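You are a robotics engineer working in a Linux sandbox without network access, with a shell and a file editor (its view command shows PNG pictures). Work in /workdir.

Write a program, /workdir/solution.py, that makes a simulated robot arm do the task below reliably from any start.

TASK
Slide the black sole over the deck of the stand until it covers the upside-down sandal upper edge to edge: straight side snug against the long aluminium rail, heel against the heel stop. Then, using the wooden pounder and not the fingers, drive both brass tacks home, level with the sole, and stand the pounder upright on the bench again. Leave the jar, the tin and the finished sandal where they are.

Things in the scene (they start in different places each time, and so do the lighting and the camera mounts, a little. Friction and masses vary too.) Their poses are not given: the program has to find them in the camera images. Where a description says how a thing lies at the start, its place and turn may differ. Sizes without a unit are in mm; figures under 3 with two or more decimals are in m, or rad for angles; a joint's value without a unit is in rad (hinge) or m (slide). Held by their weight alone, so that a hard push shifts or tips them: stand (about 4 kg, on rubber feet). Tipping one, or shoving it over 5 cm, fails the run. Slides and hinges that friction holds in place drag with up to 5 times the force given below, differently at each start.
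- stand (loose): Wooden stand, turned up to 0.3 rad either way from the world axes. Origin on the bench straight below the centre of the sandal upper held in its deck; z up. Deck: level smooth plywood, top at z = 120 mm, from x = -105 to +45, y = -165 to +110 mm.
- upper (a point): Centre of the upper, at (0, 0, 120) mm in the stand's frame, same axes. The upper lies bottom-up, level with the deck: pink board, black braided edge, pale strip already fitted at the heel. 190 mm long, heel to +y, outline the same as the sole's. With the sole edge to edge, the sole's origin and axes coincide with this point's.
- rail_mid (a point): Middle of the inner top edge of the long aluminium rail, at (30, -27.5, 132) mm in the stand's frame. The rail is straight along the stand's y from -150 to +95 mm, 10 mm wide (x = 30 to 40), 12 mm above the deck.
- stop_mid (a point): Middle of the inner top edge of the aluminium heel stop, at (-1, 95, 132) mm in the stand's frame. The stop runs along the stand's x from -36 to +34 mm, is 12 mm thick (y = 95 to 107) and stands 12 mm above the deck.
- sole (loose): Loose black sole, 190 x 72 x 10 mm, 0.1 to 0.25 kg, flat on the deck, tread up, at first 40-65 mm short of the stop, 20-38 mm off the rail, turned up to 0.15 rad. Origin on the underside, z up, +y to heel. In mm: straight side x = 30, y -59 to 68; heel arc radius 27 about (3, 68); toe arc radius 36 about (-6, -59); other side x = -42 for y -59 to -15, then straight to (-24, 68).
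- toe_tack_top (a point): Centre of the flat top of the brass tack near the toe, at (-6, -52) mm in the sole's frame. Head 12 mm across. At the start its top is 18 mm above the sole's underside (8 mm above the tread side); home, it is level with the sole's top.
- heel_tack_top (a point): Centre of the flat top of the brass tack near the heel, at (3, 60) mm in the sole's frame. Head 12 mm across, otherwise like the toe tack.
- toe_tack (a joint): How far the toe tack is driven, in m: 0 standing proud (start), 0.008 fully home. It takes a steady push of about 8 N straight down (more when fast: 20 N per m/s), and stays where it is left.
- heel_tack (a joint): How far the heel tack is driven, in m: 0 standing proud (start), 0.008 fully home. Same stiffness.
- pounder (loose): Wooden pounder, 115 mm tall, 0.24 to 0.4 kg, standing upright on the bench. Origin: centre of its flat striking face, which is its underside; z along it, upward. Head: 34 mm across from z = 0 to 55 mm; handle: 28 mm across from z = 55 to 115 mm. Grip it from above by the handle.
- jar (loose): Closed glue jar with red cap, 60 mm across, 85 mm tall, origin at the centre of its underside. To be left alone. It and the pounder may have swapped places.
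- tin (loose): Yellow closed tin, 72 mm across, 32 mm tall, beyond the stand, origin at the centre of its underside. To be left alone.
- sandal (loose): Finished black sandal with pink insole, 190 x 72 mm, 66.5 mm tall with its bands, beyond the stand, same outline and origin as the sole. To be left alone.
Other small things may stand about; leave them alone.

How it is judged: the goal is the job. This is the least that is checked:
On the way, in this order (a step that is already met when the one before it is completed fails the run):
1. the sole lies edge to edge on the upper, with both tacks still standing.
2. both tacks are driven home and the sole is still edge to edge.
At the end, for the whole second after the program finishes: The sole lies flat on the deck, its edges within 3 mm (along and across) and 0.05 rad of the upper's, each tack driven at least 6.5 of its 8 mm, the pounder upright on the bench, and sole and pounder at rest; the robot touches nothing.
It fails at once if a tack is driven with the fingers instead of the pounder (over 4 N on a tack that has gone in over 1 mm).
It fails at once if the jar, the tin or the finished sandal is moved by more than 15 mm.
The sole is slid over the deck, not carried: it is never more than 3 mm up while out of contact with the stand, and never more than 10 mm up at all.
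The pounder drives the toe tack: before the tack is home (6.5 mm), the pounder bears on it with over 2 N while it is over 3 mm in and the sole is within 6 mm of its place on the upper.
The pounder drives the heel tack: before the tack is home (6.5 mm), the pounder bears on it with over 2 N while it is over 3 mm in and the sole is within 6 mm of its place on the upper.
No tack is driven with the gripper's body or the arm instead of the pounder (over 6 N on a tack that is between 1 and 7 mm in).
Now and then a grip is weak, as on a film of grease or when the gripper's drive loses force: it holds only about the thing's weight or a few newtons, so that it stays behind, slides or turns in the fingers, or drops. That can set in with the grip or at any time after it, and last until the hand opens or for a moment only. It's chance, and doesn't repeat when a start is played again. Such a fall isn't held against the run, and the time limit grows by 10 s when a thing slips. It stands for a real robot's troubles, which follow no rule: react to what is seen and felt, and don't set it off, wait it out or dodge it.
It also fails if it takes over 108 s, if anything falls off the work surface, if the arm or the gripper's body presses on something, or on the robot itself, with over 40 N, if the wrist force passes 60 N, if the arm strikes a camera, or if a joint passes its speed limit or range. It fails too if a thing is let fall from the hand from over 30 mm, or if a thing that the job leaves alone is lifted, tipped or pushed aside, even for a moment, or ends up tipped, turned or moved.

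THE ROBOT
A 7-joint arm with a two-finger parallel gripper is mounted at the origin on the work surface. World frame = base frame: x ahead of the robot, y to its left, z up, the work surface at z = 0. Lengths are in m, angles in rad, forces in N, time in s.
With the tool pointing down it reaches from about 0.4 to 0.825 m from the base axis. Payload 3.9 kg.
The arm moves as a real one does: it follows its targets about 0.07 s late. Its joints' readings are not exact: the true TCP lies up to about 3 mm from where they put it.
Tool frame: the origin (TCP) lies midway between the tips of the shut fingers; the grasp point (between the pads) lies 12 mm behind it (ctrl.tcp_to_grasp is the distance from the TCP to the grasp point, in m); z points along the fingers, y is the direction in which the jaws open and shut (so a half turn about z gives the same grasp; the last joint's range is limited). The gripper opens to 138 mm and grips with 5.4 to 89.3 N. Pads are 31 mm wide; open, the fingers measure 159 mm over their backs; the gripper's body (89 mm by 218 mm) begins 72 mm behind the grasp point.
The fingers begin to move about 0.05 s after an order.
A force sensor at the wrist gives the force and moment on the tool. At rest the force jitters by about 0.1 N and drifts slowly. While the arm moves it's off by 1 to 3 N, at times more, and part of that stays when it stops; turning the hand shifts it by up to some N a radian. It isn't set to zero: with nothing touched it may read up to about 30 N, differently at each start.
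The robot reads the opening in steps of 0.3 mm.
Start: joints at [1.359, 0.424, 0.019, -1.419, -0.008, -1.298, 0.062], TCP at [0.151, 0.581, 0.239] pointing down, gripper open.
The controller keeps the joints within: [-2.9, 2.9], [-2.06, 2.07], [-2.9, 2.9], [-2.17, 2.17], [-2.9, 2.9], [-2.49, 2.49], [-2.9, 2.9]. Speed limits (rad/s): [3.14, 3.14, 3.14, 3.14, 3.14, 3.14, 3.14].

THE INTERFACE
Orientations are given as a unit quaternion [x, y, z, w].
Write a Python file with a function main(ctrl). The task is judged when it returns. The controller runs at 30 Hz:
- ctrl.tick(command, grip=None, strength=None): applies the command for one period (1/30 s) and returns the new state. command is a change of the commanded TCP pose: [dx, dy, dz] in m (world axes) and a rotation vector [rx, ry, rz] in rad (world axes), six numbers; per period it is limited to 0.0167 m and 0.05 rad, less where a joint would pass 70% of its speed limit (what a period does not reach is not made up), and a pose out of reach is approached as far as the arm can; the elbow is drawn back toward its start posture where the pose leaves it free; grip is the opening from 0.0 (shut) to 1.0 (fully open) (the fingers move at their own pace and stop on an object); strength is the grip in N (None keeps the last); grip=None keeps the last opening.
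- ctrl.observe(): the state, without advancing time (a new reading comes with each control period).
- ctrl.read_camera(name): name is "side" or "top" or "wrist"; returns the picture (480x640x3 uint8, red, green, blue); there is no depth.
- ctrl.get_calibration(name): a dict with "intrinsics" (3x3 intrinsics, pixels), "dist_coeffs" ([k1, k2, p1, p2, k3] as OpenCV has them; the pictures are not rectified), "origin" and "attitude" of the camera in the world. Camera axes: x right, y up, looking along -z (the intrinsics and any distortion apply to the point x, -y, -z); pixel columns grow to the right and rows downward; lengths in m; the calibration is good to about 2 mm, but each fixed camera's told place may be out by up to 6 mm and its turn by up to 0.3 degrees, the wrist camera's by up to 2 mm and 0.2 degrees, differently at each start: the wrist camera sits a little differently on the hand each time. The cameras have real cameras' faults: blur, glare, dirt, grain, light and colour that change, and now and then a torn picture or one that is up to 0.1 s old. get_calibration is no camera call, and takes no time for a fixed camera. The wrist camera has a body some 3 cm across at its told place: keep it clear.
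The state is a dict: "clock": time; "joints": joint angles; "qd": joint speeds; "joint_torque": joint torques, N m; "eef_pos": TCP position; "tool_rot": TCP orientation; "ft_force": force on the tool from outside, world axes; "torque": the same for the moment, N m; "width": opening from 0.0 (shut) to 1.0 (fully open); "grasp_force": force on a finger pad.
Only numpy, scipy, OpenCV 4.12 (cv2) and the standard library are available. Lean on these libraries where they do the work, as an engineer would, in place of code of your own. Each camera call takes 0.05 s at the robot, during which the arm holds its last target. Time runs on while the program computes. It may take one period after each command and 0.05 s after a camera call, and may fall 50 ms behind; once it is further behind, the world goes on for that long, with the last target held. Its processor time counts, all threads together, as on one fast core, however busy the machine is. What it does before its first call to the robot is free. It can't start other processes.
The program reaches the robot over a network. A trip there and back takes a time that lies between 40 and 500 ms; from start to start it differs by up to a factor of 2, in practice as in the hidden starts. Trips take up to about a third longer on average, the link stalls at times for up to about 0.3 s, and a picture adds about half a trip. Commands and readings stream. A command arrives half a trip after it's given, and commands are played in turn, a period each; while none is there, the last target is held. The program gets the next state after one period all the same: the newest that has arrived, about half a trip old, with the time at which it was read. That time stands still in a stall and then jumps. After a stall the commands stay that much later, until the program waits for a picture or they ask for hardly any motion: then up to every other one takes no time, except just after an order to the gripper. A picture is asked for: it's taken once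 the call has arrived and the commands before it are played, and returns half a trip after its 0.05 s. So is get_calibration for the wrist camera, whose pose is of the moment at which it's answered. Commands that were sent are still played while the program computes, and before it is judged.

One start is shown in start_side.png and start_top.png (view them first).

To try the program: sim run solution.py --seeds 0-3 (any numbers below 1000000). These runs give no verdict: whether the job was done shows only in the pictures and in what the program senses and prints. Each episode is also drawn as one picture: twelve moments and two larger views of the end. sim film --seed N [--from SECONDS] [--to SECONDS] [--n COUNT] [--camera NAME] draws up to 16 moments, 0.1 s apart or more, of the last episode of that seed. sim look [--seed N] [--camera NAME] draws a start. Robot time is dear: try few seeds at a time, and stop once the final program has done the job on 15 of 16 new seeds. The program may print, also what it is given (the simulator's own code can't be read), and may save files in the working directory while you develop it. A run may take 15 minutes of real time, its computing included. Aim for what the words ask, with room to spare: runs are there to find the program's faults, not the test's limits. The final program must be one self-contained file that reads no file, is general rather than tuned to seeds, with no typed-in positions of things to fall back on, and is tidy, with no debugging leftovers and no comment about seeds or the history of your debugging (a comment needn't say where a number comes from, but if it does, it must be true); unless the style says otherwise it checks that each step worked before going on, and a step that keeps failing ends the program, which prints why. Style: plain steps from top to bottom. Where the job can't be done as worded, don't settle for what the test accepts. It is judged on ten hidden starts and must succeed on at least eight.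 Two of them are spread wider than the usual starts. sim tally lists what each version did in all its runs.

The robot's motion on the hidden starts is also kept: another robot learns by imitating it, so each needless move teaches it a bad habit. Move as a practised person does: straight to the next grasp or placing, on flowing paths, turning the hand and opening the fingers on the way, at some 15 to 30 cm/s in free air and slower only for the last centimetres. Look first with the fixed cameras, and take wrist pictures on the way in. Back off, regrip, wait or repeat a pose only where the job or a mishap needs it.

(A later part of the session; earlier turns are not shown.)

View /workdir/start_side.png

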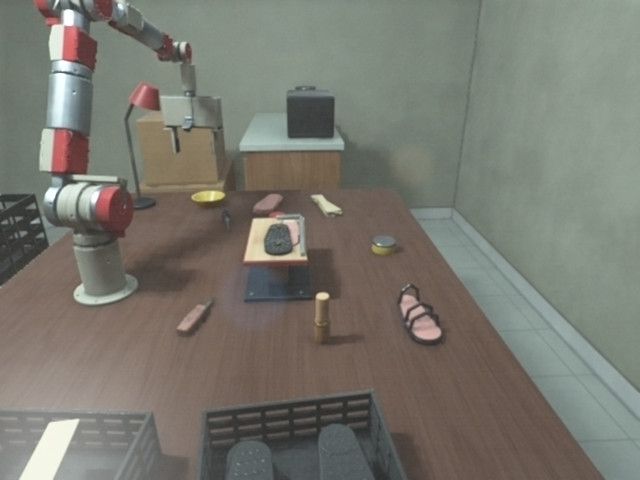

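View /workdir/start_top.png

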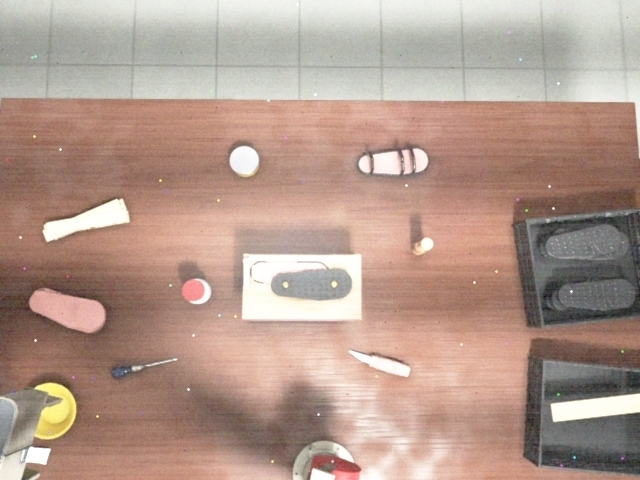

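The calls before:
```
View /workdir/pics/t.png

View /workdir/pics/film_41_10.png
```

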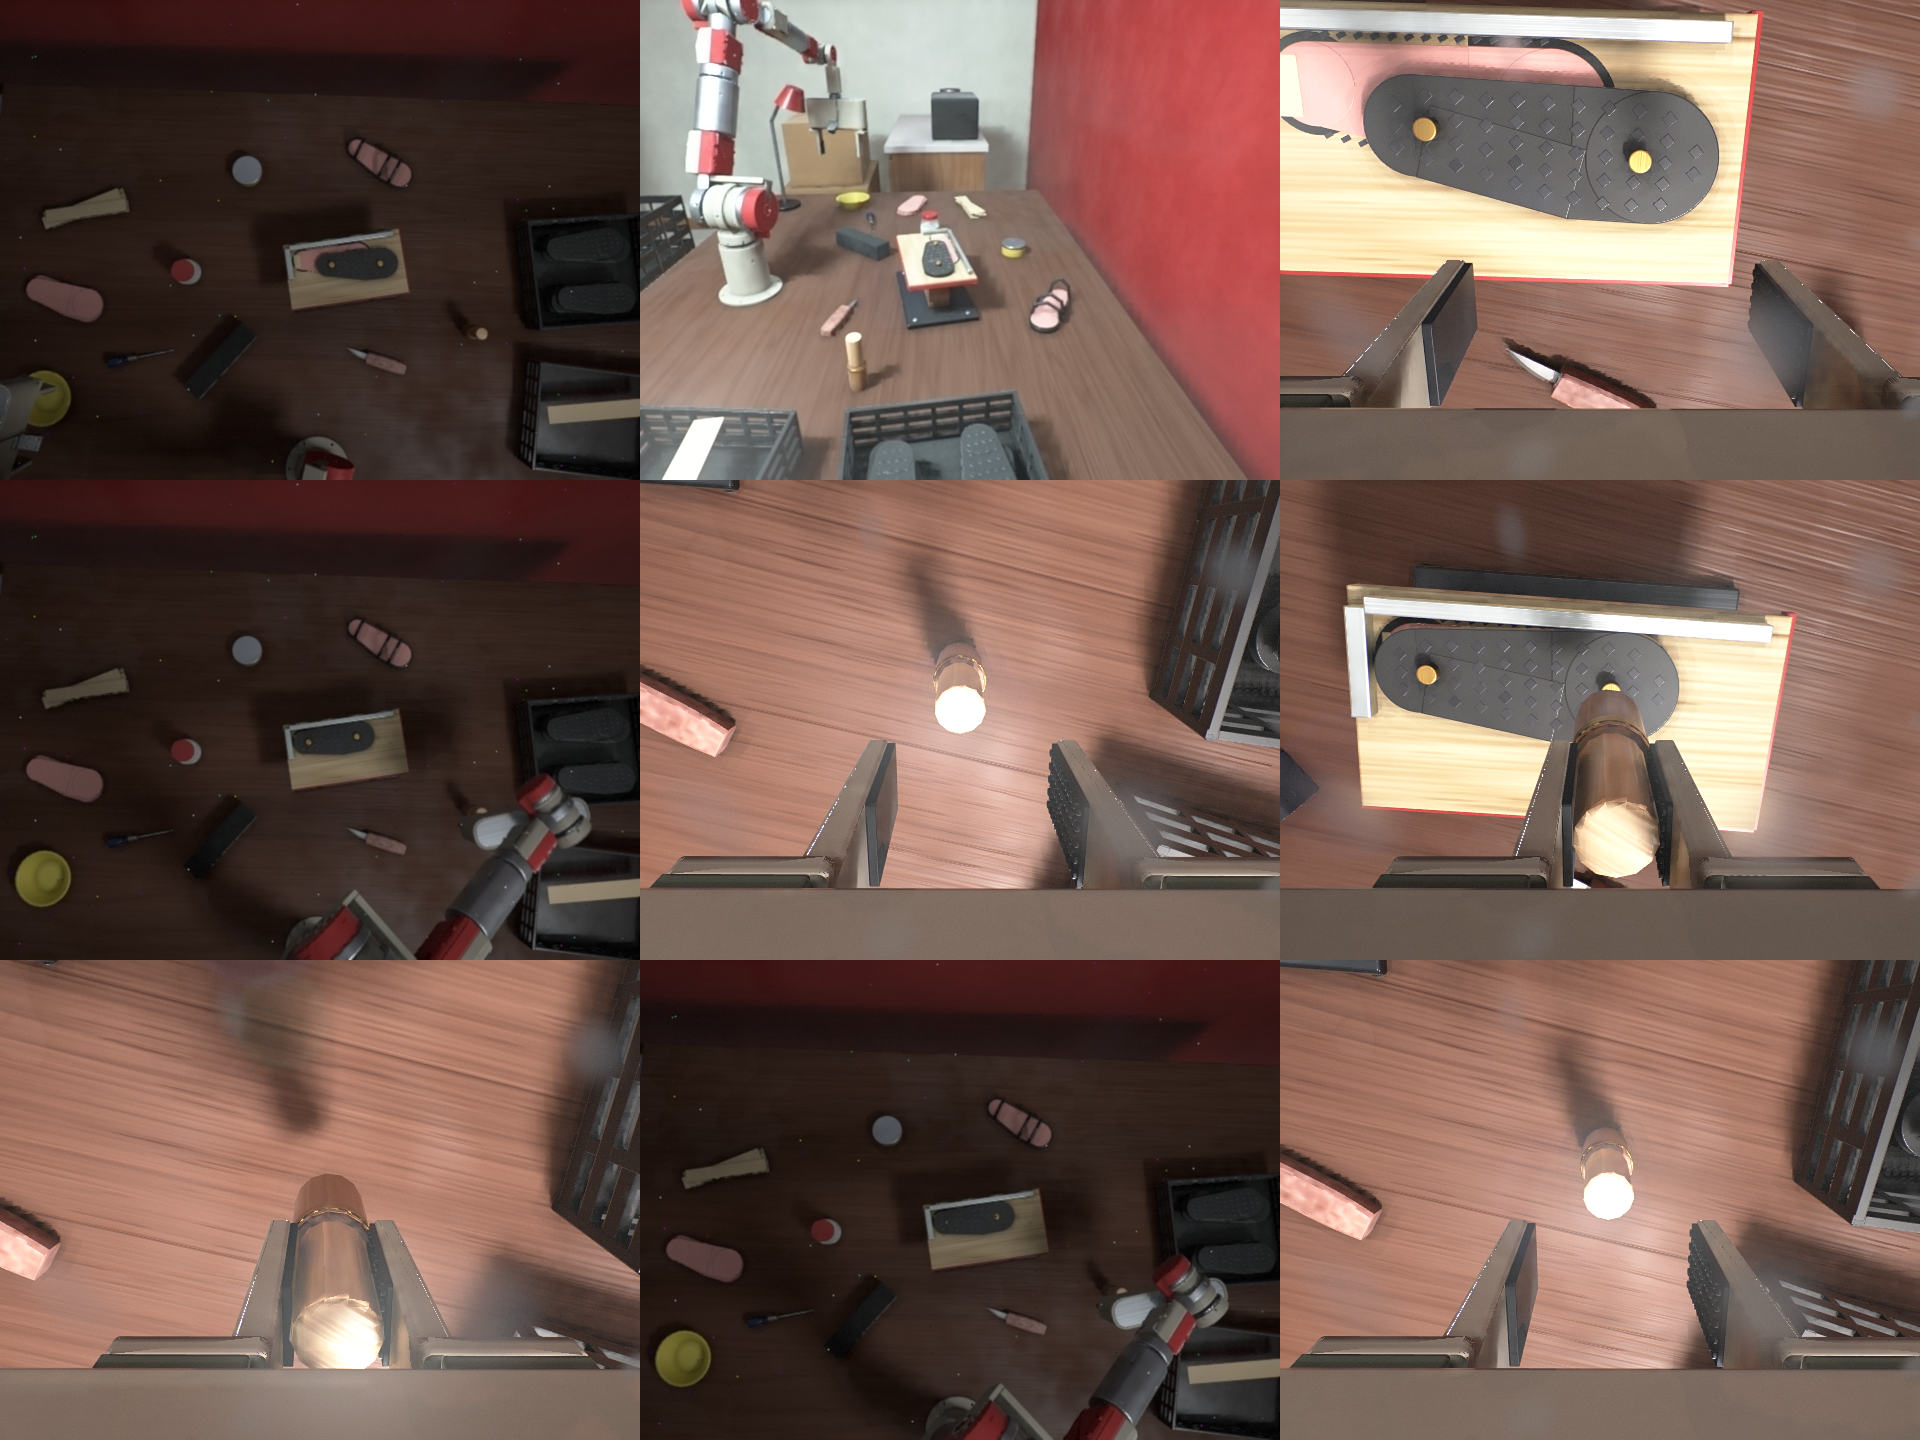

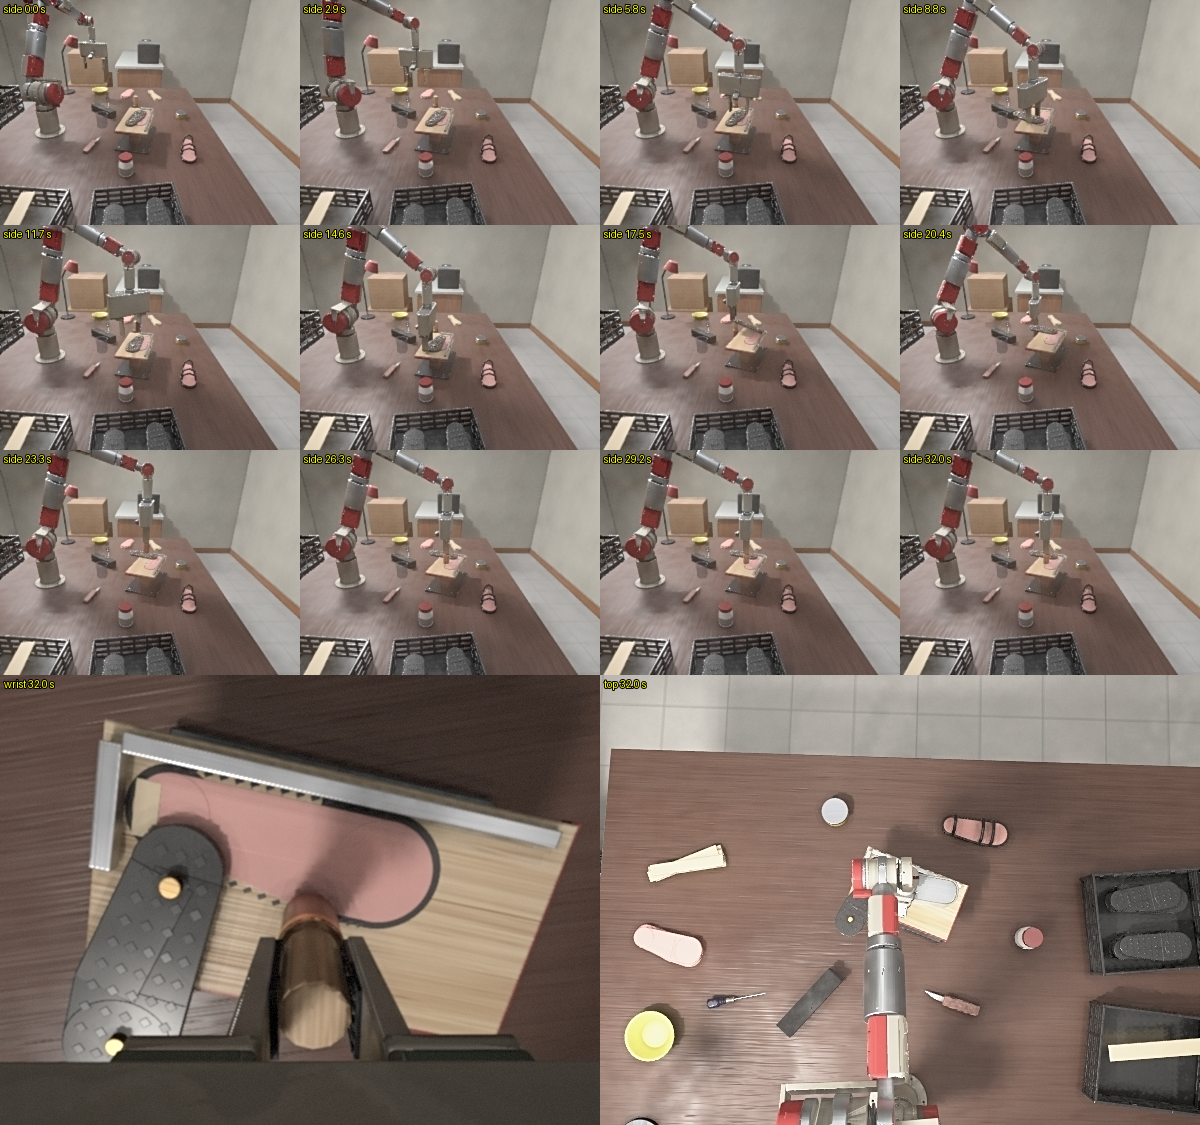

